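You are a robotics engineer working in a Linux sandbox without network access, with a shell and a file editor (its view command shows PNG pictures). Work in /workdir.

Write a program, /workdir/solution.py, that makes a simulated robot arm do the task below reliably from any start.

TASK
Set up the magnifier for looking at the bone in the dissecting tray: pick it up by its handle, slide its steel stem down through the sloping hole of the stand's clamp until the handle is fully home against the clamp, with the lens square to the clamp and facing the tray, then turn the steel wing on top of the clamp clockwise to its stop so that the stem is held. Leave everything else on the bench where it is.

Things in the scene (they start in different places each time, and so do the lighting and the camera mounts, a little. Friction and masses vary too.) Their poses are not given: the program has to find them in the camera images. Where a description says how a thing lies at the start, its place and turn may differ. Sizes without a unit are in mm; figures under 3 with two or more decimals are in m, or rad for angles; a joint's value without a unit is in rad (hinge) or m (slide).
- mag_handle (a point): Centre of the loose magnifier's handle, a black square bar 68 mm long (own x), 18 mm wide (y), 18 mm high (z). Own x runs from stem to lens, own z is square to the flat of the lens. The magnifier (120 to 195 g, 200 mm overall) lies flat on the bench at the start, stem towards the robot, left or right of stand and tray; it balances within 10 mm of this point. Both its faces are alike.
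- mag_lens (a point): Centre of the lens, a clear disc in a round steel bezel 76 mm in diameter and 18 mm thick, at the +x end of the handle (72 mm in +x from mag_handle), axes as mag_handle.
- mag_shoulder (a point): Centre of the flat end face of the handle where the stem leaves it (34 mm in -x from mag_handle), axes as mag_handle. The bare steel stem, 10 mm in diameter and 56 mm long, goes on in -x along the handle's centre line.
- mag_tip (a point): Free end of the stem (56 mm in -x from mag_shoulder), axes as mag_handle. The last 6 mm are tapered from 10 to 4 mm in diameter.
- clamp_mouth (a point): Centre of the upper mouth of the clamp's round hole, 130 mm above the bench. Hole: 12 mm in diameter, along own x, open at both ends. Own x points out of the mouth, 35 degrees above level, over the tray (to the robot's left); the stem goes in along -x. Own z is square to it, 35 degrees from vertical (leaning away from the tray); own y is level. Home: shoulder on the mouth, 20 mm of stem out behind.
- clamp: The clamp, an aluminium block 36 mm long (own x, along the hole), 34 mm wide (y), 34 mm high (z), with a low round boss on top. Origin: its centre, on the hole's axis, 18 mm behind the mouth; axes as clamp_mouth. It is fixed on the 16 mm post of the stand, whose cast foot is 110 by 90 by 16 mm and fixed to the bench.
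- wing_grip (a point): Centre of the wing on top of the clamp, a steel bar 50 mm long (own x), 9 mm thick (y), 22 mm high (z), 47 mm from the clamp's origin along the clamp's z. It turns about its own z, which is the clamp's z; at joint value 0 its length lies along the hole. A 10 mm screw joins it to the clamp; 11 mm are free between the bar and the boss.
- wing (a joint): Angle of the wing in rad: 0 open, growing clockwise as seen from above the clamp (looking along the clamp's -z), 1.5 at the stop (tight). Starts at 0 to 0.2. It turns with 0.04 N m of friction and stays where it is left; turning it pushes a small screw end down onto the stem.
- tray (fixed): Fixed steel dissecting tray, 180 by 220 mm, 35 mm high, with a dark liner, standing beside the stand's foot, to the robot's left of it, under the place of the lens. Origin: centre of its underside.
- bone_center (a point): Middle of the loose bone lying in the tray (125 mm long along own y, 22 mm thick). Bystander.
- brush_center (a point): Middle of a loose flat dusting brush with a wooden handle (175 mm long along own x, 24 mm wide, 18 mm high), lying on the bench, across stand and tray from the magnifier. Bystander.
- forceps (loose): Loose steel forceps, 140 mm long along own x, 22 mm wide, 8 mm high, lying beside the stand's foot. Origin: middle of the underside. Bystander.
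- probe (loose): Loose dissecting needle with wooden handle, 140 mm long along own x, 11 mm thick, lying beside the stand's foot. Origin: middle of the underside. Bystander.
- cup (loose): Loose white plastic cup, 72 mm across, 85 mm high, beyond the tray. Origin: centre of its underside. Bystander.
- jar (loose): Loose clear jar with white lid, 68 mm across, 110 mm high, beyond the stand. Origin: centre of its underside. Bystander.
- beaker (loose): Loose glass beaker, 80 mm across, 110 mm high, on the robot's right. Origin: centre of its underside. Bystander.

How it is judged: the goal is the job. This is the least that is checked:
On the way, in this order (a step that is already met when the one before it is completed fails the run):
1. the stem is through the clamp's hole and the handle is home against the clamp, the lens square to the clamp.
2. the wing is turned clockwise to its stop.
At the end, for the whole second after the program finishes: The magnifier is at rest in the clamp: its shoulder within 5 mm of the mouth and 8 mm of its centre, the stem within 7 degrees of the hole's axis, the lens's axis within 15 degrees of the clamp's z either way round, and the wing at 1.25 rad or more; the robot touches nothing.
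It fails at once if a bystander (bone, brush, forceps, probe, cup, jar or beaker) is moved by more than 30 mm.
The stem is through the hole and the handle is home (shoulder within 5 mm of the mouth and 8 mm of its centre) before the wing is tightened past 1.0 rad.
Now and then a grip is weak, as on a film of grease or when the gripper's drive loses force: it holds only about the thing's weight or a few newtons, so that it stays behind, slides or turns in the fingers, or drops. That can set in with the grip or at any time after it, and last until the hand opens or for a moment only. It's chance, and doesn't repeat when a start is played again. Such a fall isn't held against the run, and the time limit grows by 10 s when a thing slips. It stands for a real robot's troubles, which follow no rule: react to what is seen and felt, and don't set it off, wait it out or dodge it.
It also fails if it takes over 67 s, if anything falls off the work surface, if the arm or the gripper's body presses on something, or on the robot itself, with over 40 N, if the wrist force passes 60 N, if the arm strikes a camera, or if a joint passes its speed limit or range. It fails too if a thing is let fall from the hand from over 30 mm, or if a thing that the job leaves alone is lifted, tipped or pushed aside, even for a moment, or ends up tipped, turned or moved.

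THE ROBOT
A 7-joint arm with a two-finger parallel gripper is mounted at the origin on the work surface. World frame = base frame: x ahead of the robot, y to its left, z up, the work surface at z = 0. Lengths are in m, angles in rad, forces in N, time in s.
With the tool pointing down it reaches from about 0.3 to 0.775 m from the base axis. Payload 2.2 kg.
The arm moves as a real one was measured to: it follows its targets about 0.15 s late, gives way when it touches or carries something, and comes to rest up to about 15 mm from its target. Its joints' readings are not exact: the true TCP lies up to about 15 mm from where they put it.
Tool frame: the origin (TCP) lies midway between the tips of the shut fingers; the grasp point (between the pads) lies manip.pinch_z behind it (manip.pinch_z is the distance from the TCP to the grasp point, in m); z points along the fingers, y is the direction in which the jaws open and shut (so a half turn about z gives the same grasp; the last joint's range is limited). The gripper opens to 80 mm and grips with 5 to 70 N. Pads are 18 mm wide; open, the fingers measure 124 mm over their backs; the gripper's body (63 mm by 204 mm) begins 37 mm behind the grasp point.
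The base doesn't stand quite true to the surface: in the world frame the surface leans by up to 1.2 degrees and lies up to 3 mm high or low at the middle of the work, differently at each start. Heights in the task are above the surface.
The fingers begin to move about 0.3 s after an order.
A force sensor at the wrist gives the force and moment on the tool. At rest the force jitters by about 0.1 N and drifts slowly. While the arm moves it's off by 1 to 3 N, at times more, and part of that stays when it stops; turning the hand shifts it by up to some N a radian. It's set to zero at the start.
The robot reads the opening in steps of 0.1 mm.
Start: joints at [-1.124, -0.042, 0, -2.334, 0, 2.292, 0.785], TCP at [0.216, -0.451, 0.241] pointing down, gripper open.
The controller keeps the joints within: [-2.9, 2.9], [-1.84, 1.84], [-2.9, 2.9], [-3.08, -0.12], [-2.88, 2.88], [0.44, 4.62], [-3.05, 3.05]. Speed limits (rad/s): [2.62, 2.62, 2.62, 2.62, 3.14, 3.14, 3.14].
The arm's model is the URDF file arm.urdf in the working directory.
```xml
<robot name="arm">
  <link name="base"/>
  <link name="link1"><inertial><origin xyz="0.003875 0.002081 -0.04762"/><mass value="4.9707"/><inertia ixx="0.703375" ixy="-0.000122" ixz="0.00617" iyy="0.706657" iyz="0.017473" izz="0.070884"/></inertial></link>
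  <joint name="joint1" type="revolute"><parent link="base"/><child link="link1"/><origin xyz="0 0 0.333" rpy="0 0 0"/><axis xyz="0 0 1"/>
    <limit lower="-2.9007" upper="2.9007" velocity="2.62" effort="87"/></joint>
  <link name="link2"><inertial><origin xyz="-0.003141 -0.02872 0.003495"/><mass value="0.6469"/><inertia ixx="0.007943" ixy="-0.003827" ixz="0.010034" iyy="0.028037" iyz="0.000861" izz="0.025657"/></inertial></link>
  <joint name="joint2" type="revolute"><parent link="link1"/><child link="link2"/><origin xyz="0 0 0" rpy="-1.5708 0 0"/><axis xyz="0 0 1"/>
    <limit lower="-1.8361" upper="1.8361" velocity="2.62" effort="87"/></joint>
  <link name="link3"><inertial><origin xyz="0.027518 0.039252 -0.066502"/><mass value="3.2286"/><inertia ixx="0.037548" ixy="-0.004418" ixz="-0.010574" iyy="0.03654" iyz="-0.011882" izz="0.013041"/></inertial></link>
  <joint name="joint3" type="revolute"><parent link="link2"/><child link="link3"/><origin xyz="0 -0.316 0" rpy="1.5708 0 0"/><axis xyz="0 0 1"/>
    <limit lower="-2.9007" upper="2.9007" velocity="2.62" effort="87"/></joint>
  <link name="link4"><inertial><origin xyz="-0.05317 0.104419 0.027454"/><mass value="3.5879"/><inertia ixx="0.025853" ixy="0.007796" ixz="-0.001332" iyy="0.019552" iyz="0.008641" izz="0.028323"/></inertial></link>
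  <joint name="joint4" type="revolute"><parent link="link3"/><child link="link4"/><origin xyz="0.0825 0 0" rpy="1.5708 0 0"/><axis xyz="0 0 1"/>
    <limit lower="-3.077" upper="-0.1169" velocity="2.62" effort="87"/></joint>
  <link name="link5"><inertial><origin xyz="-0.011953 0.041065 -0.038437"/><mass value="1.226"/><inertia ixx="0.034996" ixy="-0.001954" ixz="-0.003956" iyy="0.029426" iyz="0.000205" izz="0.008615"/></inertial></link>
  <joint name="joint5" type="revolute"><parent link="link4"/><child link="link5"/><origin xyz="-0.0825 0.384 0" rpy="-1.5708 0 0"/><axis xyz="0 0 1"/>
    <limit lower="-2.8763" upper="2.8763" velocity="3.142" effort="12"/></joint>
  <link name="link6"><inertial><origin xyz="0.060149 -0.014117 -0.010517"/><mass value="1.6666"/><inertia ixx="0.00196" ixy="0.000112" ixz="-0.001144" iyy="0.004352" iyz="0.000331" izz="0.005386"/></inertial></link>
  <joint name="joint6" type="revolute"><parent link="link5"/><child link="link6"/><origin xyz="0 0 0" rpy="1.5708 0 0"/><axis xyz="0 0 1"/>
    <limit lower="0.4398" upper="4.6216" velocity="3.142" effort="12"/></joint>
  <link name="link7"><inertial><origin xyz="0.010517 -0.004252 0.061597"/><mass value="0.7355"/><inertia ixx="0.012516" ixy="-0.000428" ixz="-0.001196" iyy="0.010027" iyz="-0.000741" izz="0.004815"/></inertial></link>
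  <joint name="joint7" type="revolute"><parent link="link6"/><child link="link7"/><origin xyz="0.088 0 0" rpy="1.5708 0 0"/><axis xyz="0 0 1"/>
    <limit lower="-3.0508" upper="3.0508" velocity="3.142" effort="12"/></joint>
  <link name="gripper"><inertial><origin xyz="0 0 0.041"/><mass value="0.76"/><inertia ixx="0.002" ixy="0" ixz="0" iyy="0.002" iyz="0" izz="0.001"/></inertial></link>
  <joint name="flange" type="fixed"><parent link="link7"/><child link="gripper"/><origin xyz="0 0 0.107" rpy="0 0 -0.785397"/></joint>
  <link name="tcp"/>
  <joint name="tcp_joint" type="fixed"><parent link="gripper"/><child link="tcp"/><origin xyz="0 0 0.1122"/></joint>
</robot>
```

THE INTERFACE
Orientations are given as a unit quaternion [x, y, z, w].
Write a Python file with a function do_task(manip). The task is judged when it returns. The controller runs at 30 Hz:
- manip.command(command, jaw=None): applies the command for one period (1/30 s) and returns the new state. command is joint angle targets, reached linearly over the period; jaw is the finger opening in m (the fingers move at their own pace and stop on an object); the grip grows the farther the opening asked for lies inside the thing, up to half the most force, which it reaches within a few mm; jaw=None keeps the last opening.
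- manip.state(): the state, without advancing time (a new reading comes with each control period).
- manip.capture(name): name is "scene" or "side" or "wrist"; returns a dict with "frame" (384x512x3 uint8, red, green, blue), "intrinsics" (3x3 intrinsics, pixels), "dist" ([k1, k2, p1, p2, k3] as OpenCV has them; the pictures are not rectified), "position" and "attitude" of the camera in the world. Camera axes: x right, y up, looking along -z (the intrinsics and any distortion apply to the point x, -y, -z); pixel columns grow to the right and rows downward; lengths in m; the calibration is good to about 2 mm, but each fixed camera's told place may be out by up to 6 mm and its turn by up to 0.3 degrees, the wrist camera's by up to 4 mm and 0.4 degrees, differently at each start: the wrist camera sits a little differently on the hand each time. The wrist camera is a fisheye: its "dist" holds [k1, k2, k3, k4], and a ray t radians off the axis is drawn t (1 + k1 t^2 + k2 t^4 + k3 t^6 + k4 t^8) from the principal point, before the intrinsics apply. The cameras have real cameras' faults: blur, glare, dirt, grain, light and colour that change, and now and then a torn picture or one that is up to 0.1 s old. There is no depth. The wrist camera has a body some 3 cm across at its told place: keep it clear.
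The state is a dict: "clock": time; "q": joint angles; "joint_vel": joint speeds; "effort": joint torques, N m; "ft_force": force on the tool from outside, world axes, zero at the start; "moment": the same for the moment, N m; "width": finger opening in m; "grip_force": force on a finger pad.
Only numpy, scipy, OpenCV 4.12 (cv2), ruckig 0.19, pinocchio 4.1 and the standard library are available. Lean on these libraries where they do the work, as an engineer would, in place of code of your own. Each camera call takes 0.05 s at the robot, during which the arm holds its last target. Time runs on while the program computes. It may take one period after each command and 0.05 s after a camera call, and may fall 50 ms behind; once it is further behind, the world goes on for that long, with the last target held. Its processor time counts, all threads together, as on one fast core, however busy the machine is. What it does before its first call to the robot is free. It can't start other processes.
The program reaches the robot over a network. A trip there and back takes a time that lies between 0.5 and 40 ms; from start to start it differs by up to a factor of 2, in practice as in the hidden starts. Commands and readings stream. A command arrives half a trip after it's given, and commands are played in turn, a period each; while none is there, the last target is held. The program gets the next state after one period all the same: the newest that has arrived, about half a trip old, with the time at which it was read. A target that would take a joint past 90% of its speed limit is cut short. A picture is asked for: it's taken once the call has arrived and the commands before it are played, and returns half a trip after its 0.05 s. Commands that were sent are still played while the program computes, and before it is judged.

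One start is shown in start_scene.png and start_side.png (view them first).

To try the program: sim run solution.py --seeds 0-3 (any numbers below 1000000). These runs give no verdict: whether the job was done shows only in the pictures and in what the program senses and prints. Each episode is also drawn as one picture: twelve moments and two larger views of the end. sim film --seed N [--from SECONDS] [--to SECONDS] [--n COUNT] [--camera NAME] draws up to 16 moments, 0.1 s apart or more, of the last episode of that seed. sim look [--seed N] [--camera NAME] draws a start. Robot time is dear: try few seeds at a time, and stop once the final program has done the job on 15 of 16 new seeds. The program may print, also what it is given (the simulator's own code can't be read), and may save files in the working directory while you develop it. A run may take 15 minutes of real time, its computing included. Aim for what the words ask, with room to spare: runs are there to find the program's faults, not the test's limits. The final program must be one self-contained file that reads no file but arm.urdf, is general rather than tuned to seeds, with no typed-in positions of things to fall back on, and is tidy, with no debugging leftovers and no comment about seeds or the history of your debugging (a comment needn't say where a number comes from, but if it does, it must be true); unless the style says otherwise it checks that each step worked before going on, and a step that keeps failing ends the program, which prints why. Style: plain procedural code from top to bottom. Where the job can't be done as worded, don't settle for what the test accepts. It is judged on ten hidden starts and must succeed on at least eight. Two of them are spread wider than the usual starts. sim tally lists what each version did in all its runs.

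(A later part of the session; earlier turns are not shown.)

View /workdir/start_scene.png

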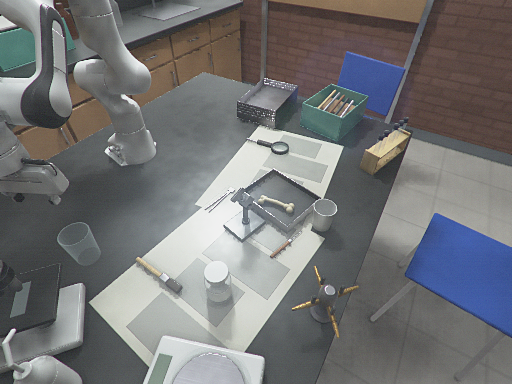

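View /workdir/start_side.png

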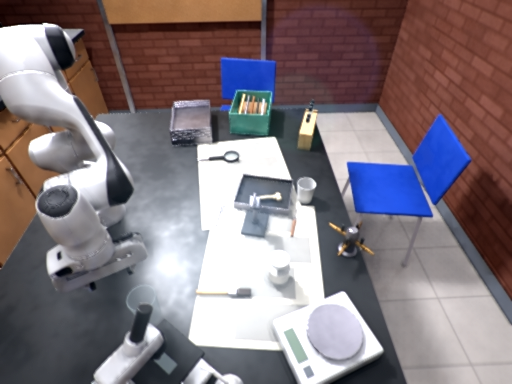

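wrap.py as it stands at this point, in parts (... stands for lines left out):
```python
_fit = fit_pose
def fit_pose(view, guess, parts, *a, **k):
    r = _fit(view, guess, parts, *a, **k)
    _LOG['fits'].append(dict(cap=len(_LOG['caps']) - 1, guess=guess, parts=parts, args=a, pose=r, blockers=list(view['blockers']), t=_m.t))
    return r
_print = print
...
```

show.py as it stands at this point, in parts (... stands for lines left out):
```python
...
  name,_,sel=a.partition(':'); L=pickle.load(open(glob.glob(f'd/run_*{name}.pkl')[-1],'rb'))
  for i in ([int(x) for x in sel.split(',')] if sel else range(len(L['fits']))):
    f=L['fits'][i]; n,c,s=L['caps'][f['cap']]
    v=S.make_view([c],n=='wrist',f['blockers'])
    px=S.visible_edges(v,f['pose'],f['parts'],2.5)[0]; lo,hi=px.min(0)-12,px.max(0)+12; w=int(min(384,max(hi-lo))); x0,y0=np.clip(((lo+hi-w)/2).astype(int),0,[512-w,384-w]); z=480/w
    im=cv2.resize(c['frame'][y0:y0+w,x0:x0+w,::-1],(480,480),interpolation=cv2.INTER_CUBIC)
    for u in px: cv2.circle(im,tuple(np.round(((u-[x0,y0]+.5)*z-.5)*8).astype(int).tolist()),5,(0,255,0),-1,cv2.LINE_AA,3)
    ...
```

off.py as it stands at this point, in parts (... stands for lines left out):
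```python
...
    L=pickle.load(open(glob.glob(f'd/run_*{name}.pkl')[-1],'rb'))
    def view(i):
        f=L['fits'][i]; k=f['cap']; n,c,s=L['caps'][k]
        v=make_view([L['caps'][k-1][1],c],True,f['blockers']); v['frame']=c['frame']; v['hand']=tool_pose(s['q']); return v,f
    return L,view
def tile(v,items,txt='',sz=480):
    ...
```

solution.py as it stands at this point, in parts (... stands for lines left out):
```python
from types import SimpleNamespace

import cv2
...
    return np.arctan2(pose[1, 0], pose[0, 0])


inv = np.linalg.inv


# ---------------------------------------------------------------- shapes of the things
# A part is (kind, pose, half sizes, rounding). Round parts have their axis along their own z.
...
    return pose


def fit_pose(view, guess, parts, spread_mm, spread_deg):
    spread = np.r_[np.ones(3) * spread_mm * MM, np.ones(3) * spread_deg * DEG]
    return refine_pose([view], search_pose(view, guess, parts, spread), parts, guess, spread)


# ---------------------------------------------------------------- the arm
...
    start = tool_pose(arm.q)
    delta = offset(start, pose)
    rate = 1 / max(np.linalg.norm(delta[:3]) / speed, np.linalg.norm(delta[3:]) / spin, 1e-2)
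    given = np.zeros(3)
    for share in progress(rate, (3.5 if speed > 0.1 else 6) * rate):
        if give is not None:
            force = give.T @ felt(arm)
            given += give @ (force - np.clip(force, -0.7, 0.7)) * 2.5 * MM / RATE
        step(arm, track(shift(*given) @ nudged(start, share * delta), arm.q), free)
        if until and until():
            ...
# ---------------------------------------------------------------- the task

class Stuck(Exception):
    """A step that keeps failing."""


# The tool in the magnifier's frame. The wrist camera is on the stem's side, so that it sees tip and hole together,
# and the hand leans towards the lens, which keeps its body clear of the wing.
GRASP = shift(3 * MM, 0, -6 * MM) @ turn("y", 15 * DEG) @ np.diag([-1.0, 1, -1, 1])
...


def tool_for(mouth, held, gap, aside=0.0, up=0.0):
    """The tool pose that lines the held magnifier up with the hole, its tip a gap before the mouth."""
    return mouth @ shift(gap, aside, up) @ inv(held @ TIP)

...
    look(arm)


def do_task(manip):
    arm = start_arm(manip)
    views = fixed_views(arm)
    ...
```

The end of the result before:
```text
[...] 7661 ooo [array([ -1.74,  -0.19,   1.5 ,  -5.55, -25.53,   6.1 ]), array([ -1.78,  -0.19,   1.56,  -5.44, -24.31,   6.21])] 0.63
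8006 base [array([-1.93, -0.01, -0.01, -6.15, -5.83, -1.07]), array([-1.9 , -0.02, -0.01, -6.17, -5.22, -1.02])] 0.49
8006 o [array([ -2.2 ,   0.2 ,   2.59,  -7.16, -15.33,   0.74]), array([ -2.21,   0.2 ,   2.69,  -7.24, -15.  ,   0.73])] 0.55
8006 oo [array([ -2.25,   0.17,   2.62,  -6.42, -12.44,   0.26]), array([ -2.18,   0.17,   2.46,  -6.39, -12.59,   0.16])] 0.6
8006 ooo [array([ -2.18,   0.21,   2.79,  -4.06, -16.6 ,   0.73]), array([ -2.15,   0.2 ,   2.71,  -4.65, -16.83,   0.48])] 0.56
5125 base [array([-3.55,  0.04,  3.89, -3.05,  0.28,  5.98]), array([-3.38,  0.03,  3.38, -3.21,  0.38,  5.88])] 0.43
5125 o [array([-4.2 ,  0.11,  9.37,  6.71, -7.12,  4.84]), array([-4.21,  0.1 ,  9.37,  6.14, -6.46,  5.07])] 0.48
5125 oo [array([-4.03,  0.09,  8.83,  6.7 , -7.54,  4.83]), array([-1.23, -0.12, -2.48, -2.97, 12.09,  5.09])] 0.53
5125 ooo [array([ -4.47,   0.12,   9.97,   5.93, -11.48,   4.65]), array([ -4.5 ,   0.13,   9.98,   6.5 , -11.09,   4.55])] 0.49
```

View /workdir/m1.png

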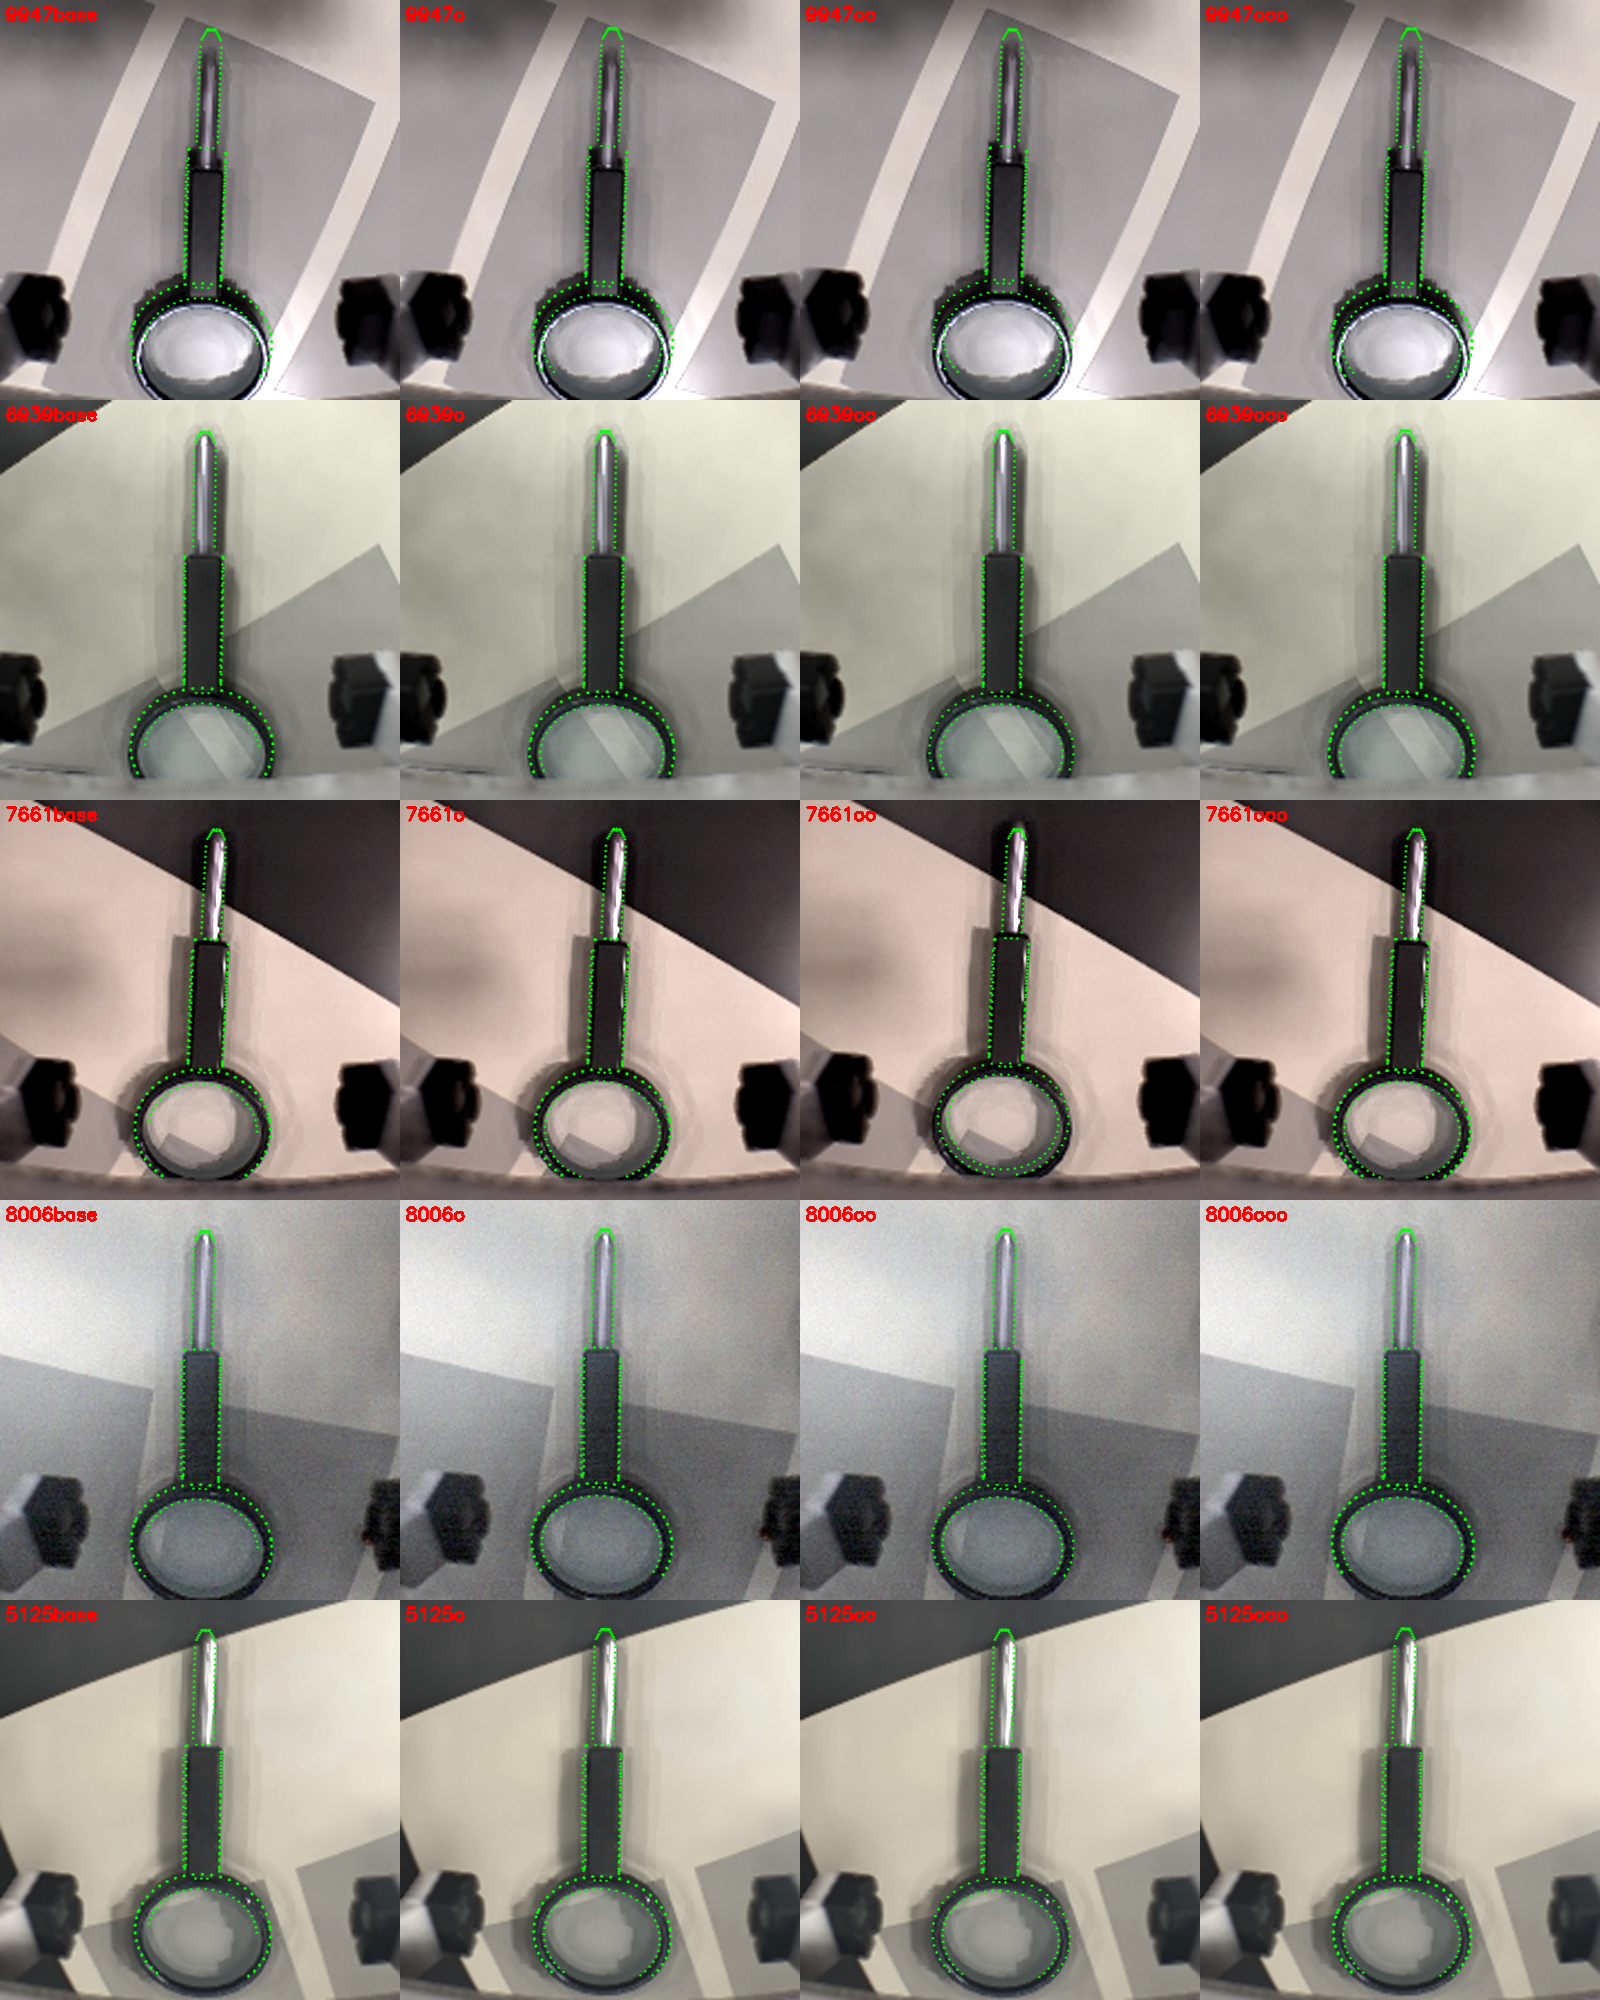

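```bash
cd /workdir; python3 - <<'EOF'
s=open('part_motion.py').read()
s=s.replace('''    given = np.zeros(3)
''','''    given, force = np.zeros(3), 0.0
''').replace('''            force = give.T @ felt(arm)
            given += give @ (force - np.clip(force, -0.7, 0.7)) * 2.5 * MM / RATE''','''            force += 0.2 * (give.T @ felt(arm) - force)
            given += give @ (force - np.clip(force, -0.7, 0.7)) * 2 * MM / RATE''')
open('part_motion.py','w').write(s)
s=open('part_vision.py').read()
s=s.replace('''def fit_pose(view, guess, parts, spread_mm, spread_deg):
    spread = np.r_[np.ones(3) * spread_mm * MM, np.ones(3) * spread_deg * DEG]
    return refine_pose([view], search_pose(view, guess, parts, spread), parts, guess, spread)
''','''def fit_pose(view, guess, parts, spread_mm, spread_deg, earlier=()):
    """The pose of the parts in the view, given a guess and its spread. Earlier views of them join in the last fit."""
    spread = np.r_[np.ones(3) * spread_mm * MM, np.ones(3) * spread_deg * DEG]
    return refine_pose([view, *earlier], search_pose(view, guess, parts, spread), parts, guess, spread)


def blocked(view, parts):
    return {**view, "blockers": view["blockers"] + parts}


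def in_frame(view, frame):
    """The same view with its camera given in another frame."""
    return {**view, "pose": inv(frame) @ view["pose"], "blockers": placed(inv(frame), view["blockers"])}
''')
open('part_vision.py','w').write(s)
EOF
cat > part_task.py <<'EOF'


# ---------------------------------------------------------------- picking up the magnifier

class Stuck(Exception):
    """A step that keeps failing."""


# The tool in the magnifier's frame. The wrist camera is on the stem's side, so that it sees tip and hole together,
# and the hand leans towards the lens, which keeps its body clear of the wing.
GRASP = shift(4 * MM, 0, -6 * MM) @ turn("y", 15 * DEG) @ POINT_DOWN
HANDLE_WIDTH, WING_THICKNESS, STEM_LENGTH = 18 * MM, 9 * MM, 56 * MM
AJAR = 50 * MM
HOVER_HEIGHT, CARRY_HEIGHT = 0.135, 0.24


def moved(pose, vector):
    return shift(*vector) @ pose


def above(pose, height):
    return shift(z=height) @ pose


def gripping(arm, thickness):
    return abs(arm.state["width"] - thickness) < 1.5 * MM


def close_on(arm, thickness):
    """Grip, and grip anew if the fingers' drive is weak. Tells whether the fingers hold a thing of that thickness."""
    for _ in range(3):
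        set_jaw(arm, 0.0, free=False)
        wait(arm, 0.1, free=False)
        if not gripping(arm, thickness) or arm.state["grip_force"] > 15:
            break
        print("The grip is weak; gripping anew.")
        set_jaw(arm, thickness + 10 * MM, free=False)
    return gripping(arm, thickness)


def search_bench(arm, place):
    """Rough pose of a magnifier that has gone astray, from high above a place and from the fixed cameras."""
    arm.jaw = 0.08
    glide(arm, above(hand(arm), max(0, CARRY_HEIGHT - hand(arm)[2, 3])), 0.3)
    swing(arm, shift(*place[:2], 0.36) @ turn("z", heading(hand(arm)) + np.pi) @ POINT_DOWN)
    lying, score = spot_magnifier([look(arm)] + fixed_views(arm))
    note("search", lying[:3, 3], heading(lying), score)
    return lying


def sight_magnifier(arm, lying):
    """Hover over the magnifier's rough pose and measure its pose from there. None if it isn't there."""
    arm.jaw = 0.08
    if np.abs(offset(hand(arm), lying @ GRASP)[[0, 1, 5]] / [0.1, 0.1, 0.3]).max() > 1:
        swing(arm, above(lying @ GRASP, CARRY_HEIGHT))
    glide(arm, above(lying @ GRASP, HOVER_HEIGHT), 0.3)
    view = look(arm)
    flat = fit_pose(view, lying, MAGNIFIER, [13, 13, 8], [1.2, 1.2, 4])
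    note("lying", offset(lying, flat) * 1e3, support(view, flat, MAGNIFIER))
    if support(view, flat, MAGNIFIER) > 0.4:
        return flat
    propped = fit_pose(view, above(flat, 8 * MM), MAGNIFIER, [10, 10, 12], [8, 8, 5])
    note("propped", offset(lying, propped) * 1e3, support(view, propped, MAGNIFIER))
    best = max(flat, propped, key=lambda pose: support(view, pose, MAGNIFIER) - 0.05 * (pose is propped))
    return best if support(view, best, MAGNIFIER) > 0.25 else None


def lower_onto(arm, lying):
    """Bring the fingers round the handle, feeling for the bench. Returns the tool's pose."""
    grasp = lying @ GRASP
    arm.jaw = AJAR
    glide(arm, above(grasp, 14 * MM), 0.2)
    wait(arm, 0.25)
    tare(arm)
    if glide(arm, above(grasp, -22 * MM), 0.03, until=lambda: felt(arm)[2] > 3, free=False):
        note("touch", offset(grasp, hand(arm)) * 1e3)
        grasp = above(grasp, hand(arm)[2, 3] - grasp[2, 3] + 1.5 * MM)
    glide(arm, grasp, 0.05, free=False)
    return grasp


def held_pose(arm, view, held, earlier=(), sure=True):
    """The magnifier's pose in the tool frame, given where it was. None if it has slipped too far to work with."""
    if not gripping(arm, HANDLE_WIDTH):
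        return None
    parts = HANDLE + STEM
    view = in_frame(view, view["hand"])
    earlier = [in_frame(other, other["hand"]) for other in earlier]
    stayed = fit_pose(view, held, parts, [2, 0.7, 1] if sure else [6, 2, 3], [0.5, 1.5, 0.8], earlier)
    slipped = fit_pose(view, held, parts, [10, 0.7, 4], [0.5, 12, 0.8])
    held = slipped if support(view, slipped, parts) > support(view, stayed, parts) + 0.12 else stayed
    x, _, z, _, pitch, _ = offset(inv(GRASP), held)
    note("held", offset(inv(GRASP), stayed) * 1e3, round(support(view, stayed, parts), 2), offset(inv(GRASP), slipped) * 1e3, round(support(view, slipped, parts), 2), arm.state["grip_force"])
    usable = abs(x) < 18 * MM and abs(z) < 10 * MM and abs(pitch) < 10 * DEG
    return held if usable and support(view, held, parts) > 0.2 else None


def put_back(arm, grasp):
    """Lay the magnifier down where it was picked up. Coming in on a slope lays a drooping lens out flat."""
    if gripping(arm, HANDLE_WIDTH):
        lensward = (grasp @ inv(GRASP))[:3, 0]
        if np.linalg.norm(offset(hand(arm), grasp)[:3]) > 0.1:
            glide(arm, above(hand(arm), max(0, CARRY_HEIGHT - hand(arm)[2, 3])), 0.2)
            swing(arm, above(grasp, CARRY_HEIGHT))
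            glide(arm, moved(above(grasp, 0.12), 0.04 * lensward), 0.25)
        tare(arm)
        glide(arm, grasp, 0.09, until=lambda: felt(arm)[2] > 15, free=False)
        wait(arm, 0.2, free=False)
    set_jaw(arm, AJAR, free=False)


def pick_up(arm, lying):
    """Grip the handle and lift. Returns the tool's pose at the grasp and the held pose, which is None on failure."""
    grasp = lower_onto(arm, lying)
    if not close_on(arm, HANDLE_WIDTH):
        return grasp, None
    held = inv(hand(arm)) @ lying
    held[:3, :3] = inv(GRASP)[:3, :3]
    glide(arm, above(grasp, 30 * MM), 0.1)
    return grasp, held_pose(arm, look(arm), held, sure=False)


# ---------------------------------------------------------------- sliding the stem home

OPEN_WING = placed(WING_HUB @ turn("z", -0.1), WING)


def tool_for(mouth, held, gap, aside=0.0, up=0.0):
    """The tool pose that lines the held magnifier up with the hole, its tip a gap before the mouth."""
    return mouth @ shift(gap, aside, up) @ inv(held @ TIP)


def tip_depth(tool, mouth, held):
    return -offset(mouth, tool @ held @ TIP)[0]


def push(arm, mouth, travel, force, speed):
    """Move along the hole, giving way sideways. Tells whether the force was met before the travel ran out."""
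    return glide(arm, moved(tool_pose(arm.q), -travel * mouth[:3, 0]), speed, free=False, give=mouth[:3, 1:3],
                 until=lambda: felt(arm) @ mouth[:3, 0] > force)


def sight_stand(arm, mouth, held):
    """Carry the magnifier to the stand and measure the stand from one side, where the clamp stands out best.

    Returns the mouth's pose (None if it can't be made out), the held pose and the view.
    """
    glide(arm, above(hand(arm), CARRY_HEIGHT - hand(arm)[2, 3]), 0.3)
    parts = CLAMP + HOLE + FOOT + OPEN_WING
    for aside, move in ((0.1, swing), (-0.09, partial(glide, speed=0.2)), (0.06, partial(glide, speed=0.2))):
        move(arm, tool_for(mouth, held, 60 * MM, aside, 70 * MM))
        view = look(arm)
        held = held_pose(arm, view, held)
        if held is None:
            break
        past_hand = blocked(view, placed(view["hand"] @ held, MAGNIFIER))
        seen = fit_pose(past_hand, mouth, parts, 13, [1.5, 1.5, 3])
        note("stand", offset(mouth, seen) * 1e3, [round(support(past_hand, seen, p, parts), 2) for p in (CLAMP, HOLE, FOOT, OPEN_WING)])
        if support(past_hand, seen, CLAMP + OPEN_WING, FOOT) > 0.3:
            return seen, held, view
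    return None, held, view


def sight_hole(view, mouth, held):
    view = blocked(view, placed(view["hand"] @ held, MAGNIFIER) + placed(mouth, OPEN_WING))
    seen = fit_pose(view, mouth, CLAMP + HOLE + FOOT, [3, 4, 2.5], 0.7)
    note("hole", offset(mouth, seen) * 1e3, [round(support(view, seen, p, CLAMP), 2) for p in (CLAMP, HOLE, FOOT)])
    return seen


def enter_hole(arm, mouth, held, earlier):
    """Bring the stem far enough into the hole for the clamp to carry it.

    Returns the mouth's pose and the held pose. The latter is None, and the tip drawn back, if that failed.
    """
    glide(arm, tool_for(mouth, held, 15 * MM), 0.15)
    view = look(arm)
    held = held_pose(arm, view, held, [earlier])
    if held is not None:
        mouth = sight_hole(view, mouth, held)
    for up in np.array([0, 0, 4.5, -4.5]) * MM:
        if held is None:
            break
        glide(arm, tool_for(mouth, held, 7 * MM, up=up), 0.04)
        wait(arm, 0.3)
        tare(arm)
        stopped = push(arm, mouth, 31 * MM, 7, 0.025)
        view = look(arm, free=False)
        held = held_pose(arm, blocked(view, placed(mouth, CLAMP + OPEN_WING)), held)
        depth = 0 if held is None else tip_depth(view["hand"], mouth, held)
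        note("enter", stopped, depth * 1e3, felt(arm), None if held is None else offset(mouth, view["hand"] @ held @ TIP) * 1e3)
        if depth > 14 * MM:
            return mouth, held
        print("The tip missed the hole or the handle slipped.")
        if held is not None:
            # The tip is on the clamp's face, which settles how far along the line of sight the mouth lies.
            mouth = sight_hole(view, mouth, held)
            sight = mouth[:3, 3] - view["pose"][:3, 3]
            sight /= np.linalg.norm(sight)
            along = -tip_depth(view["hand"], mouth, held) / (sight @ mouth[:3, 0])
            mouth = moved(mouth, np.clip(along, -8 * MM, 8 * MM) * sight)
        glide(arm, moved(hand(arm), (30 * MM if held is None else max(depth, 0) + 8 * MM) * mouth[:3, 0]), 0.06, free=False)
    return mouth, None


def push_home(arm, mouth):
    """Push until the shoulder stops on the clamp or the fingers come near it, and let go.

    Returns the tool's pose at the stop, or None if none was felt.
    """
    room = offset(mouth, tool_pose(arm.q))[0] - 8 * MM
    stopped = push(arm, mouth, room, 13, 0.035)
    wait(arm, 0.15, free=False)
    stop = hand(arm)
    note("push", stopped, offset(mouth, stop)[:3] * 1e3, felt(arm))
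    glide(arm, moved(stop, -4 * MM * mouth[:3, 0]), 0.05, free=False)
    set_jaw(arm, AJAR, free=False)
    return stop if stopped else None


def regrip_and_push(arm, mouth, tool):
    """Take a fresh grip on the handle in the clamp and push again. False if the magnifier isn't there."""
    for _ in range(3):
        print("The handle may not be home; pushing again.")
        glide(arm, moved(tool, 6 * MM * mouth[:3, 0]), 0.12)
        wait(arm, 0.2)
        tare(arm)
        if not close_on(arm, HANDLE_WIDTH):
            return False
        if push_home(arm, mouth) is not None:
            return True
    raise Stuck("the handle slides in the fingers instead of going home")


def seat(arm, mouth, held):
    """Slide the entered stem home and let go. False if the magnifier was lost."""
    stop = push_home(arm, mouth)
    note("depth", stop is not None and tip_depth(stop, mouth, held) * 1e3)
    if stop is not None and abs(tip_depth(stop, mouth, held) - STEM_LENGTH) < 4 * MM:
        return True
    return regrip_and_push(arm, mouth, mouth @ inv(SHOULDER) @ GRASP)


def mount_magnifier(arm, lying, mouth):
    """Get the magnifier from the bench into the clamp, starting over when it slips. Returns the mouth's pose."""
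    for _ in range(5):
        seen = sight_magnifier(arm, lying)
        if seen is None:
            print("The magnifier isn't where it was expected.")
            lying = search_bench(arm, (lying[:3, 3] + mouth[:3, 3]) / 2)
            continue
        lying = seen
        grasp, held = pick_up(arm, lying)
        if held is None:
            print("The magnifier didn't come up properly.")
            put_back(arm, grasp)
            continue
        seen, held, view = sight_stand(arm, mouth, held)
        if held is not None and seen is None:
            put_back(arm, grasp)
            raise Stuck("the clamp can't be made out")
        if held is not None:
            mouth, held = enter_hole(arm, seen, held, view)
        if held is not None and seat(arm, mouth, held):
            return mouth
        if gripping(arm, HANDLE_WIDTH):
            print("Laying the magnifier down to take a new grip.")
            put_back(arm, grasp)
        else:
            print("The magnifier has dropped.")
            lying = search_bench(arm, (lying[:3, 3] + mouth[:3, 3]) / 2)
    raise Stuck("the magnifier could not be brought into the clamp")


# ---------------------------------------------------------------- tightening the wing

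def over_wing(arm, mouth, angle, height):
    """The tool pose with the grasp point a height over the wing's centre, when the wing is at an angle."""
    return mouth @ WING_HUB @ turn("z", np.pi - angle) @ shift(z=height - arm.manip.pinch_z) @ POINT_DOWN


def confirm_home(arm, mouth):
    """Turn the hand round for the wing and see that the handle is home. Returns the mouth's pose as seen from there."""
    home = mouth @ inv(SHOULDER) @ GRASP
    clear = moved(home, 0.1 * mouth[:3, 2])
    pivot = shift(x=-18 * MM)
    parts = placed(inv(pivot) @ inv(SHOULDER), HANDLE + LENS)
    for _ in range(3):
        glide(arm, moved(hand(arm), 0.1 * mouth[:3, 2]), 0.2)
        swing(arm, moved(over_wing(arm, mouth, 0.1, 60 * MM), 0.06 * mouth[:3, 1]))
        view = look(arm)
        seen = fit_pose(blocked(view, placed(mouth @ pivot, parts)), mouth, CLAMP + FOOT + OPEN_WING, [7, 6, 2.5], 1)
        view = blocked(view, placed(seen, CLAMP))
        magnifier = fit_pose(view, seen @ pivot, parts, [10, 0.7, 0.7], 2)
        gap = offset(seen @ pivot, magnifier)[0]
        note("confirm", offset(mouth, seen) * 1e3, offset(seen @ pivot, magnifier) * 1e3, support(view, magnifier, parts))
        if gap < 4 * MM and support(view, magnifier, parts) > 0.2:
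            return seen
        swing(arm, clear)
        if not regrip_and_push(arm, mouth, home):
            raise Stuck("the magnifier is not in the clamp")
    raise Stuck("the handle won't go home")


def tighten(arm, mouth):
    """Turn the wing until its stop is felt. While the fingers lie flat on it, its angle is the hand's."""
    angle = 0.1

    def stopped_or_slipped():
        nonlocal angle
        if not gripping(arm, WING_THICKNESS):
            return True
        angle = -heading(inv(mouth) @ hand(arm))
        return (arm.state["moment"] - arm.rest_moment) @ mouth[:3, 2] > 0.45

    glide(arm, over_wing(arm, mouth, angle, 35 * MM), 0.15)
    for _ in range(4):
        glide(arm, over_wing(arm, mouth, min(angle, 1.4), 2 * MM), 0.12)
        wait(arm, 0.2)
        tare(arm)
        tight = close_on(arm, WING_THICKNESS)
        tight = tight and glide(arm, over_wing(arm, mouth, 1.8, 2 * MM), 0.1, spin=0.8, until=stopped_or_slipped,
                                free=False, give=mouth[:3, :2])
        wait(arm, 0.15, free=False)
        tight = tight and gripping(arm, WING_THICKNESS) and angle > 1.42
        note("wing", tight, angle, arm.state["width"], felt(arm), offset(mouth @ WING_HUB, hand(arm))[:3] * 1e3)
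        relax(arm)
        set_jaw(arm, AJAR, free=False)
        if tight:
            break
        print("The wing's stop wasn't felt; gripping it anew.")
    glide(arm, moved(hand(arm), 0.06 * mouth[:3, 2]), 0.15)
    wait(arm, 0.3)
    look(arm) #DEV
    if not tight:
        raise Stuck("the wing won't turn to its stop")


def do_task(manip):
    arm = start_arm(manip)
    try:
        views = fixed_views(arm)
        lying, score = spot_magnifier(views)
        mouth, stand_score = spot_stand(views)
        note("rough", lying[:3, 3], heading(lying), score, mouth[:3, 3], heading(mouth), stand_score)
        if stand_score < 0.25:
            raise Stuck("the stand can't be found")
        mouth = mount_magnifier(arm, lying, mouth)
        mouth = confirm_home(arm, mouth)
        tighten(arm, mouth)
        print("The magnifier is home and the wing is tight.")
    except Stuck as reason:
        print(f"Stopped: {reason}.")
EOF
python3 - <<'EOF'
s=open('part_vision.py').read()
s=s.replace("from types import","from functools import partial\nfrom types import").replace("inv = np.linalg.inv\n","inv = np.linalg.inv\nPOINT_DOWN = turn(\"y\", np.pi)\n")
open('part_vision.py','w').write(s)
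s=open('wrap.py').read()
s=s.replace("def do_task(manip):","def note(*a): print(*[round(float(x),3) if isinstance(x,(float,np.floating)) else x for x in a])\ndef do_task(manip):")
s=s.replace("blockers=list(view['blockers']),","blockers=list(view['blockers']), campose=view['pose'],")
open('wrap.py','w').write(s)
for f in ['show.py','off.py']:
    s=open(f).read()
    s=s.replace("f['blockers'])\n","f['blockers']); v['pose']=f.get('campose',v['pose'])\n").replace("f['blockers']); v['frame']","f['blockers']); v['pose']=f.get('campose',v['pose']); v['frame']")
    open(f,'w').write(s)
EOF
cat > mk.sh <<'EOF'
#!/bin/bash
# builds solution.py and the logging variant dev.py
cat part_vision.py part_motion.py part_task.py | grep -v '^ *note(\|#DEV$' > solution.py
cat part_vision.py part_motion.py part_task.py wrap.py > dev.py
EOF
./mk.sh; sim run dev.py --seeds 7-12 | grep -v drawn
```

```text
seed 7: ran (57.57 s, 2.2 s of it while the program computed)
  peaks (forces smoothed over 0.04 s; joint_speed as a share of its limit): {'wrist_N': 16.41, 'joint_speed': 0.64}
  printed:
    [  0.0] rough [0.56 0.31 0.01] 0.314 0.574 [ 0.45 -0.08  0.13] 1.361 0.503
    [  4.1] lying [ 14.53 -11.6   18.47 -10.51  -4.01 -99.1 ] 0.455
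    [  6.5] touch [-2.36 -0.68  6.67  3.83 -1.16  2.  ]
    [  8.9] The magnifier didn't come up properly.
    [ 11.2] lying [ -2.91  -6.04  11.98  -5.33 -19.16  -3.42] 0.469
    [ 14.1] touch [-4.43  1.09 18.81 -5.95  0.35  0.34]
    [ 16.3] held [  6.75  -2.5    7.44   0.14 -58.08  -1.01] 0.23 [   2.99   -2.38   11.69    1.66 -745.97    6.71] 0.38 34.911
    [ 16.3] The magnifier didn't come up properly.
    [ 19.6] lying [  2.59  -5.29  -3.91   1.33 -21.72 -15.69] 0.451
    [ 22.5] touch [-3.49 -0.43 14.85  3.15 -1.21  1.51]
    [ 24.7] held [  3.04  -2.28   4.58  -0.9  -24.06  11.63] 0.38 [ 2.95 -2.09  2.   -1.79  0.17 15.28] 0.4 34.672
    [ 29.3] held [  2.64  -2.21   4.05  -0.7  -17.06  11.99] 0.51 [ 2.52 -2.22  0.49 -0.34 30.54 12.26] 0.54 34.672
    [ 29.3] stand [  3.02 -13.42   7.15 -57.72 -25.45 -69.78] [0.48, 0.44, 0.22, 0.56]
    [ 31.4] held [ 2.65 -2.16  3.    0.19 -3.13 12.75] 0.38 [  2.87  -2.18   1.09  -0.17 -27.26  14.97] 0.42 34.672
    [ 31.4] hole [ 3.76  1.75  7.43  7.67 20.39  7.13] [0.26, 0.4, 0.44]
    [ 34.0] held [ 3.08 -2.19  2.32  0.54 -7.03 11.06] 0.44 [  3.28  -2.19   0.22   1.2  -16.98  13.2 ] 0.47 34.653
    [ 34.0] enter True 3.901 [1.59 6.5  6.01] [ -3.9   -0.28  -1.27  -4.32 -15.08   2.33]
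    [ 34.0] The tip missed the hole or the handle slipped.
    [ 34.0] hole [  3.19   4.85   7.01 -15.95 -17.14   9.82] [0.4, -0.05, 0.4]
    [ 37.2] held [  3.16  -2.2    1.76   0.87 -10.32  12.77] 0.47 [ 3.22 -2.2   0.31  1.53  0.84 13.68] 0.49 34.657
    [ 37.2] enter True 4.23 [1.32 6.45 5.65] [ -4.23  -0.56  -1.71  -5.26 -16.17   5.18]
    [ 37.2] The tip missed the hole or the handle slipped.
    [ 37.2] hole [-4.27 -2.81 -6.65 -7.23 14.84  7.39] [0.45, 0.17, 0.24]
    [ 41.0] held [ 2.35 -2.1   1.62  2.66 -8.82  7.32] 0.45 [ 2.31 -2.1   0.49  2.98 12.27  7.78] 0.46 34.827
    [ 41.0] enter False 23.225 [ 0.46  0.79 -1.29] [-23.23   0.66   1.29   3.91   4.11  -6.16]
    [ 43.0] push True [34.5   1.63 -7.5 ] [-2.07 12.41 12.64]
    [ 44.5] depth 57.195
    [ 48.1] confirm [ -8.98   7.88   0.09   5.5   12.9  -22.44] [ -0.75  -0.09  -0.16 -31.9   30.31  21.17] 0.485
    [ 53.4] wing True 1.5 0.01 [ 4.8  -1.11 -1.34] [ 2.78  0.3  -7.11]
    [ 56.0] The magnifier is home and the wing is tight.
    log d/run_22979_3595.pkl
seed 8: ran (52.11 s, 1.99 s of it while the program computed)
  peaks (forces smoothed over 0.04 s; joint_speed as a share of its limit): {'wrist_N': 18.94, 'joint_speed': 0.64}
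  printed:
    [  0.0] rough [0.54 0.22 0.01] -0.209 0.604 [ 0.48 -0.1   0.13] 1.571 0.566
    [  3.7] lying [ 14.33   6.95   4.43   0.33  -9.04 -35.45] 0.371
    [  3.7] propped [  11.66    7.21    5.58   34.95 -168.9   -27.21] 0.421
    [  6.1] touch [-0.61 -0.81  2.31  3.31 -1.19  1.29]
    [  8.3] held [ -8.89  -2.25   0.47   4.36 -19.2   -6.6 ] 0.57 [-11.1   -2.14   2.13   3.23 -82.84  -3.64] 0.54 34.761
    [ 12.6] held [ -7.28  -2.05   1.17   6.79 -26.99 -10.52] 0.46 [ -8.28  -1.98   5.11   6.3  -86.98  -9.56] 0.45 34.762
    [ 12.6] stand [  3.19  -4.22   9.84 -56.97  19.71 -56.83] [0.57, 0.4, 0.63, 0.57]
    [ 14.7] held [ -8.72  -1.95   2.63   9.86 -20.73  19.76] 0.38 [  0.61  -1.85   2.02   9.2  184.45  -5.64] 0.35 34.763
    [ 14.7] hole [ 2.28  0.13 -2.59 13.43  3.42 12.86] [0.52, 0.01, 0.59]
    [ 17.4] held [ -8.71  -1.91   2.58  10.87 -36.64  26.22] 0.36 [ -16.87   -1.92    0.69   14.77 -445.06    4.34] 0.33 34.789
    [ 17.4] enter True 8.27 [-1.09  6.77  5.39] [ -8.27  -0.94  -2.49  -4.69 -23.38   2.87]
    [ 17.4] The tip missed the hole or the handle slipped.
    [ 17.4] hole [-0.1   0.56  0.8  -5.09  8.26  2.57] [0.6, -0.21, 0.54]
    [ 20.7] held [-12.72  -2.03   2.47  11.64 -50.5   27.2 ] 0.37 [  -9.84   -1.95    3.68   15.92 -377.03    3.98] 0.33 34.791
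    [ 20.7] enter True 8.599 [-1.07  6.57  5.58] [ -8.6   -0.16  -2.27  -1.98 -18.91  -1.1 ]
    [ 20.7] The tip missed the hole or the handle slipped.
    [ 20.7] hole [ 3.18  0.05  5.63  9.52 -8.78  7.93] [0.57, 0.06, 0.58]
    [ 24.0] held [-12.52  -2.08   2.56  12.3  -57.9   27.39] 0.38 [ -18.51   -1.9    -0.54   17.71 -464.35    8.63] 0.29 34.796
    [ 24.0] enter True 8.008 [-1.05  6.63  5.96] [ -8.01  -0.22   3.56  -3.54 -12.29  -2.54]
    [ 24.0] The tip missed the hole or the handle slipped.
    [ 24.0] hole [ 4.17  0.87  7.61 -0.23  2.11  3.14] [0.57, -0.12, 0.53]
    [ 27.6] held [ -7.23  -1.9    2.39  12.18 -73.96  30.39] 0.36 [ -1.43  -1.82   2.21  12.82 -95.42  31.36] 0.39 34.746
    [ 27.6] enter True 14.421 [ 0.66  0.97 -1.4 ] [-14.42  -1.73  -8.82  -1.75 -16.67   4.57]
    [ 29.1] push True [ 73.55  -0.37 -15.36] [-2.03  9.15  9.4 ]
    [ 30.6] depth 27.293
    [ 30.6] The handle may not be home; pushing again.
    [ 33.8] push False [17.57  3.73 -0.88] [-0.29  4.63  3.65]
    [ 35.1] The handle may not be home; pushing again.
    [ 37.8] push True [38.02  1.   -5.56] [-7.35 11.03 12.73]
    [ 42.8] confirm [ -7.68   8.82   2.21   9.81  19.5  -23.21] [ -1.33   0.07  -0.1  -39.02 -30.74   5.87] 0.425
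    [ 47.9] wing True 1.512 0.01 [-1.8  -0.07  1.08] [ 3.46  2.14 -6.33]
    [ 50.6] The magnifier is home and the wing is tight.
    log d/run_22978_9783.pkl
seed 9: ran (35.16 s, 1.38 s of it while the program computed)
  peaks (forces smoothed over 0.04 s; joint_speed as a share of its limit): {'wrist_N': 16.2, 'joint_speed': 0.64}
  printed:
    [  0.0] rough [ 0.44 -0.39  0.01] 0.105 0.687 [ 0.58 -0.18  0.13] 1.518 0.526
    [  4.3] lying [  7.6  -19.29   8.88  -8.03  -9.34  65.91] 0.468
    [  6.7] touch [-0.9  -0.47  2.25  0.5   0.38  0.21]
    [  9.0] held [ 1.19  0.98  1.02  1.32 10.85  7.65] 0.46 [  1.3    0.81   1.41   0.22 -25.65   4.41] 0.48 34.598
    [ 13.9] held [ 0.24  1.01  1.68  1.72 10.37  6.99] 0.41 [  0.17   1.17   4.06   1.88 -18.69   9.25] 0.42 34.599
    [ 13.9] stand [-0.96 -7.62 12.55 -8.45 35.33 -6.79] [0.57, 0.09, 0.42, 0.37]
    [ 15.8] held [0.27 1.06 2.   3.39 4.07 7.77] 0.3 [0.39 1.05 1.57 3.28 9.64 7.95] 0.3 34.598
    [ 15.8] hole [  3.17   0.6    0.27  -6.43 -16.58  -1.74] [0.24, 0.33, 0.45]
    [ 18.8] held [0.43 0.94 1.7  2.15 7.33 5.06] 0.36 [ 0.48  0.85  0.23  2.58 45.9   2.75] 0.36 34.598
    [ 18.8] enter False 23.276 [-0.08  0.97 -0.5 ] [-23.28   0.65  -1.41  -0.51   1.84  -3.83]
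    [ 20.8] push True [ 36.1   -1.02 -10.29] [-6.04 12.56  9.62]
    [ 22.2] depth 57.585
    [ 25.7] confirm [-6.91  2.93 -3.48  8.42 20.42 -8.11] [ -3.2    0.12  -0.25 -28.39  30.41  -3.54] 0.39
    [ 31.0] wing True 1.557 0.01 [-0.67  0.02  1.18] [ 1.64  1.2  -6.5 ]
    [ 33.7] The magnifier is home and the wing is tight.
    log d/run_22941_6544.pkl
seed 10: ran (34.99 s, 1.36 s of it while the program computed)
  peaks (forces smoothed over 0.04 s; joint_speed as a share of its limit): {'wrist_N': 15.98, 'joint_speed': 0.64}
  printed:
    [  0.0] rough [0.52 0.27 0.01] 0.419 0.605 [ 0.48 -0.19  0.13] 1.257 0.449
    [  4.2] lying [  9.01 -21.73  16.46 -11.32 -11.28  -3.41] 0.543
    [  6.7] touch [-2.33 -1.4   7.98  6.66  0.02  1.29]
    [  8.9] held [  1.25  -3.52  -1.36  -0.82 -16.92  11.99] 0.66 [  1.03  -3.13  -1.39  -0.93 -23.34  18.62] 0.66 34.742
    [ 13.6] held [  1.09  -3.17  -1.69  -1.56 -14.17  16.94] 0.55 [ 1.15 -3.22 -2.7  -0.76  1.25 16.36] 0.55 34.741
    [ 13.6] stand [  1.94 -13.4    9.96 -14.63  14.55   5.69] [0.41, 0.23, 0.68, 0.47]
    [ 15.6] held [ 1.21 -3.12 -1.97 -1.76 -8.65 16.77] 0.43 [ 1.69 -3.05 -2.51 -1.28 10.93 15.69] 0.42 34.742
    [ 15.6] hole [ 1.54  2.14 -1.78 -0.76  7.16 -2.98] [0.32, 0.2, 0.6]
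    [ 18.6] held [  1.64  -3.28  -2.61  -2.4  -23.53  15.78] 0.42 [  2.31  -3.46  -4.14  -1.16 -97.83  23.47] 0.45 34.742
    [ 18.6] enter False 23.246 [-0.04 -0.2  -0.19] [-23.25  -0.01  -2.03  -1.59 -14.26  -0.49]
    [ 20.6] push True [35.55  3.   -4.57] [-1.74 10.74  9.77]
    [ 22.1] depth 56.836
    [ 25.6] confirm [-11.98  11.8   -1.19  15.8   13.34 -12.29] [ -1.88  -0.2   -0.13 -42.62   4.66   2.31] 0.385
    [ 30.8] wing True 1.529 0.01 [-1.12  0.78  2.22] [ 3.54  0.13 -6.71]
    [ 33.5] The magnifier is home and the wing is tight.
    log d/run_22941_5830.pkl
seed 11: ran (34.83 s, 1.39 s of it while the program computed)
  peaks (forces smoothed over 0.04 s; joint_speed as a share of its limit): {'wrist_N': 17.72, 'joint_speed': 0.64}
  printed:
    [  0.0] rough [0.51 0.35 0.01] 0.628 0.589 [ 0.48 -0.23  0.13] 1.204 0.568
    [  4.2] lying [ 20.9    3.45   6.12   6.55  -6.22 -94.95] 0.51
    [  6.7] touch [-1.97 -0.16  6.22  0.44 -0.13  1.74]
    [  8.9] held [  0.78   0.06  -1.51  -0.61 -29.93  -5.7 ] 0.45 [  0.51   0.05   0.72  -0.55 -62.33  -5.68] 0.46 34.734
    [ 13.4] held [  0.11   0.35  -1.34   1.05 -39.4   -4.04] 0.51 [  0.11   0.43   0.13   0.61 -56.98  -2.91] 0.52 34.737
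    [ 13.4] stand [  2.44  -5.19   5.83 -36.78  10.85   4.65] [0.43, 0.36, 0.7, 0.42]
    [ 15.4] held [  0.16   0.46  -1.04   3.77 -46.04  -2.35] 0.35 [  0.62   0.48  -0.97   1.74 -38.44  -2.84] 0.35 34.735
    [ 15.4] hole [ 1.92  0.86 -2.01 11.5  11.09 10.3 ] [0.48, 0.18, 0.58]
    [ 18.4] held [  0.25   0.48  -0.93   3.45 -46.9   -2.32] 0.28 [   1.34   -1.42   -4.38    1.68 -353.08    3.75] 0.15 34.737
    [ 18.4] enter False 23.969 [-0.06  0.1  -0.07] [-23.97   0.26   0.36   0.25   1.69   1.49]
    [ 20.4] push True [36.18 -0.58 -4.83] [-2.38 12.48 14.18]
    [ 21.8] depth 57.391
    [ 25.3] confirm [-14.48   4.    -0.13   3.91  15.78  -6.81] [ -2.39  -0.06  -0.08 -26.7    0.57   8.74] 0.327
    [ 30.6] wing True 1.522 0.01 [-1.36  1.97  1.36] [ 4.83  5.6  -6.97]
    [ 33.3] The magnifier is home and the wing is tight.
    log d/run_22994_1210.pkl
seed 12: ran (35.74 s, 1.23 s of it while the program computed)
  peaks (forces smoothed over 0.04 s; joint_speed as a share of its limit): {'wrist_N': 16.07, 'joint_speed': 0.64}
  printed:
    [  0.0] rough [ 0.57 -0.22  0.01] 0.419 0.605 [ 0.55 -0.03  0.13] 1.257 0.58
    [  4.3] lying [  1.09 -11.69  11.87  -8.79 -38.38 -97.38] 0.41
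    [  6.7] touch [-1.54 -0.32  5.14  0.43 -0.    0.3 ]
    [  9.1] held [ -1.65  -0.67   0.87   3.61 -23.27  -2.64] 0.58 [ -1.66  -0.58   1.71   3.32 -37.55   0.11] 0.57 34.633
    [ 14.2] held [-1.8  -0.36  2.63  5.97 20.86  6.77] 0.69 [-1.8  -0.28  4.81  6.   -2.87  7.82] 0.68 34.633
    [ 14.2] stand [  2.44  -4.53  13.1  -28.02  10.15  40.55] [0.6, 0.18, 0.42, 0.47]
    [ 16.2] held [-1.41 -0.32  3.5  10.71 19.61  6.64] 0.46 [-1.33 -0.3   4.19  7.67 12.06  6.3 ] 0.46 34.633
    [ 16.2] hole [ 0.13  2.79 -0.02 -4.83 -3.7  -8.24] [0.6, -0.0, 0.55]
    [ 19.2] held [-1.9  -0.39  3.34 10.28 16.19  6.43] 0.47 [  -5.69   -0.49    3.56   11.32 -123.89    6.21] 0.44 34.633
    [ 19.2] enter False 23.831 [ 0.15 -0.04  0.28] [-23.83   0.22  -0.34  -1.43  -4.76   0.2 ]
    [ 21.3] push True [37.96  0.9  -9.14] [-1.89 11.99 12.77]
    [ 22.8] depth 58.283
    [ 26.4] confirm [ -6.64   4.67  -1.49   8.36  17.51 -14.61] [-1.41 -0.42 -0.1  18.9  60.21 14.14] 0.267
    [ 31.6] wing True 1.525 0.01 [-2.3  -1.02  1.88] [ 1.05  0.34 -7.01]
    [ 34.2] The magnifier is home and the wing is tight.
    log d/run_22996_7807.pkl
6 run
```

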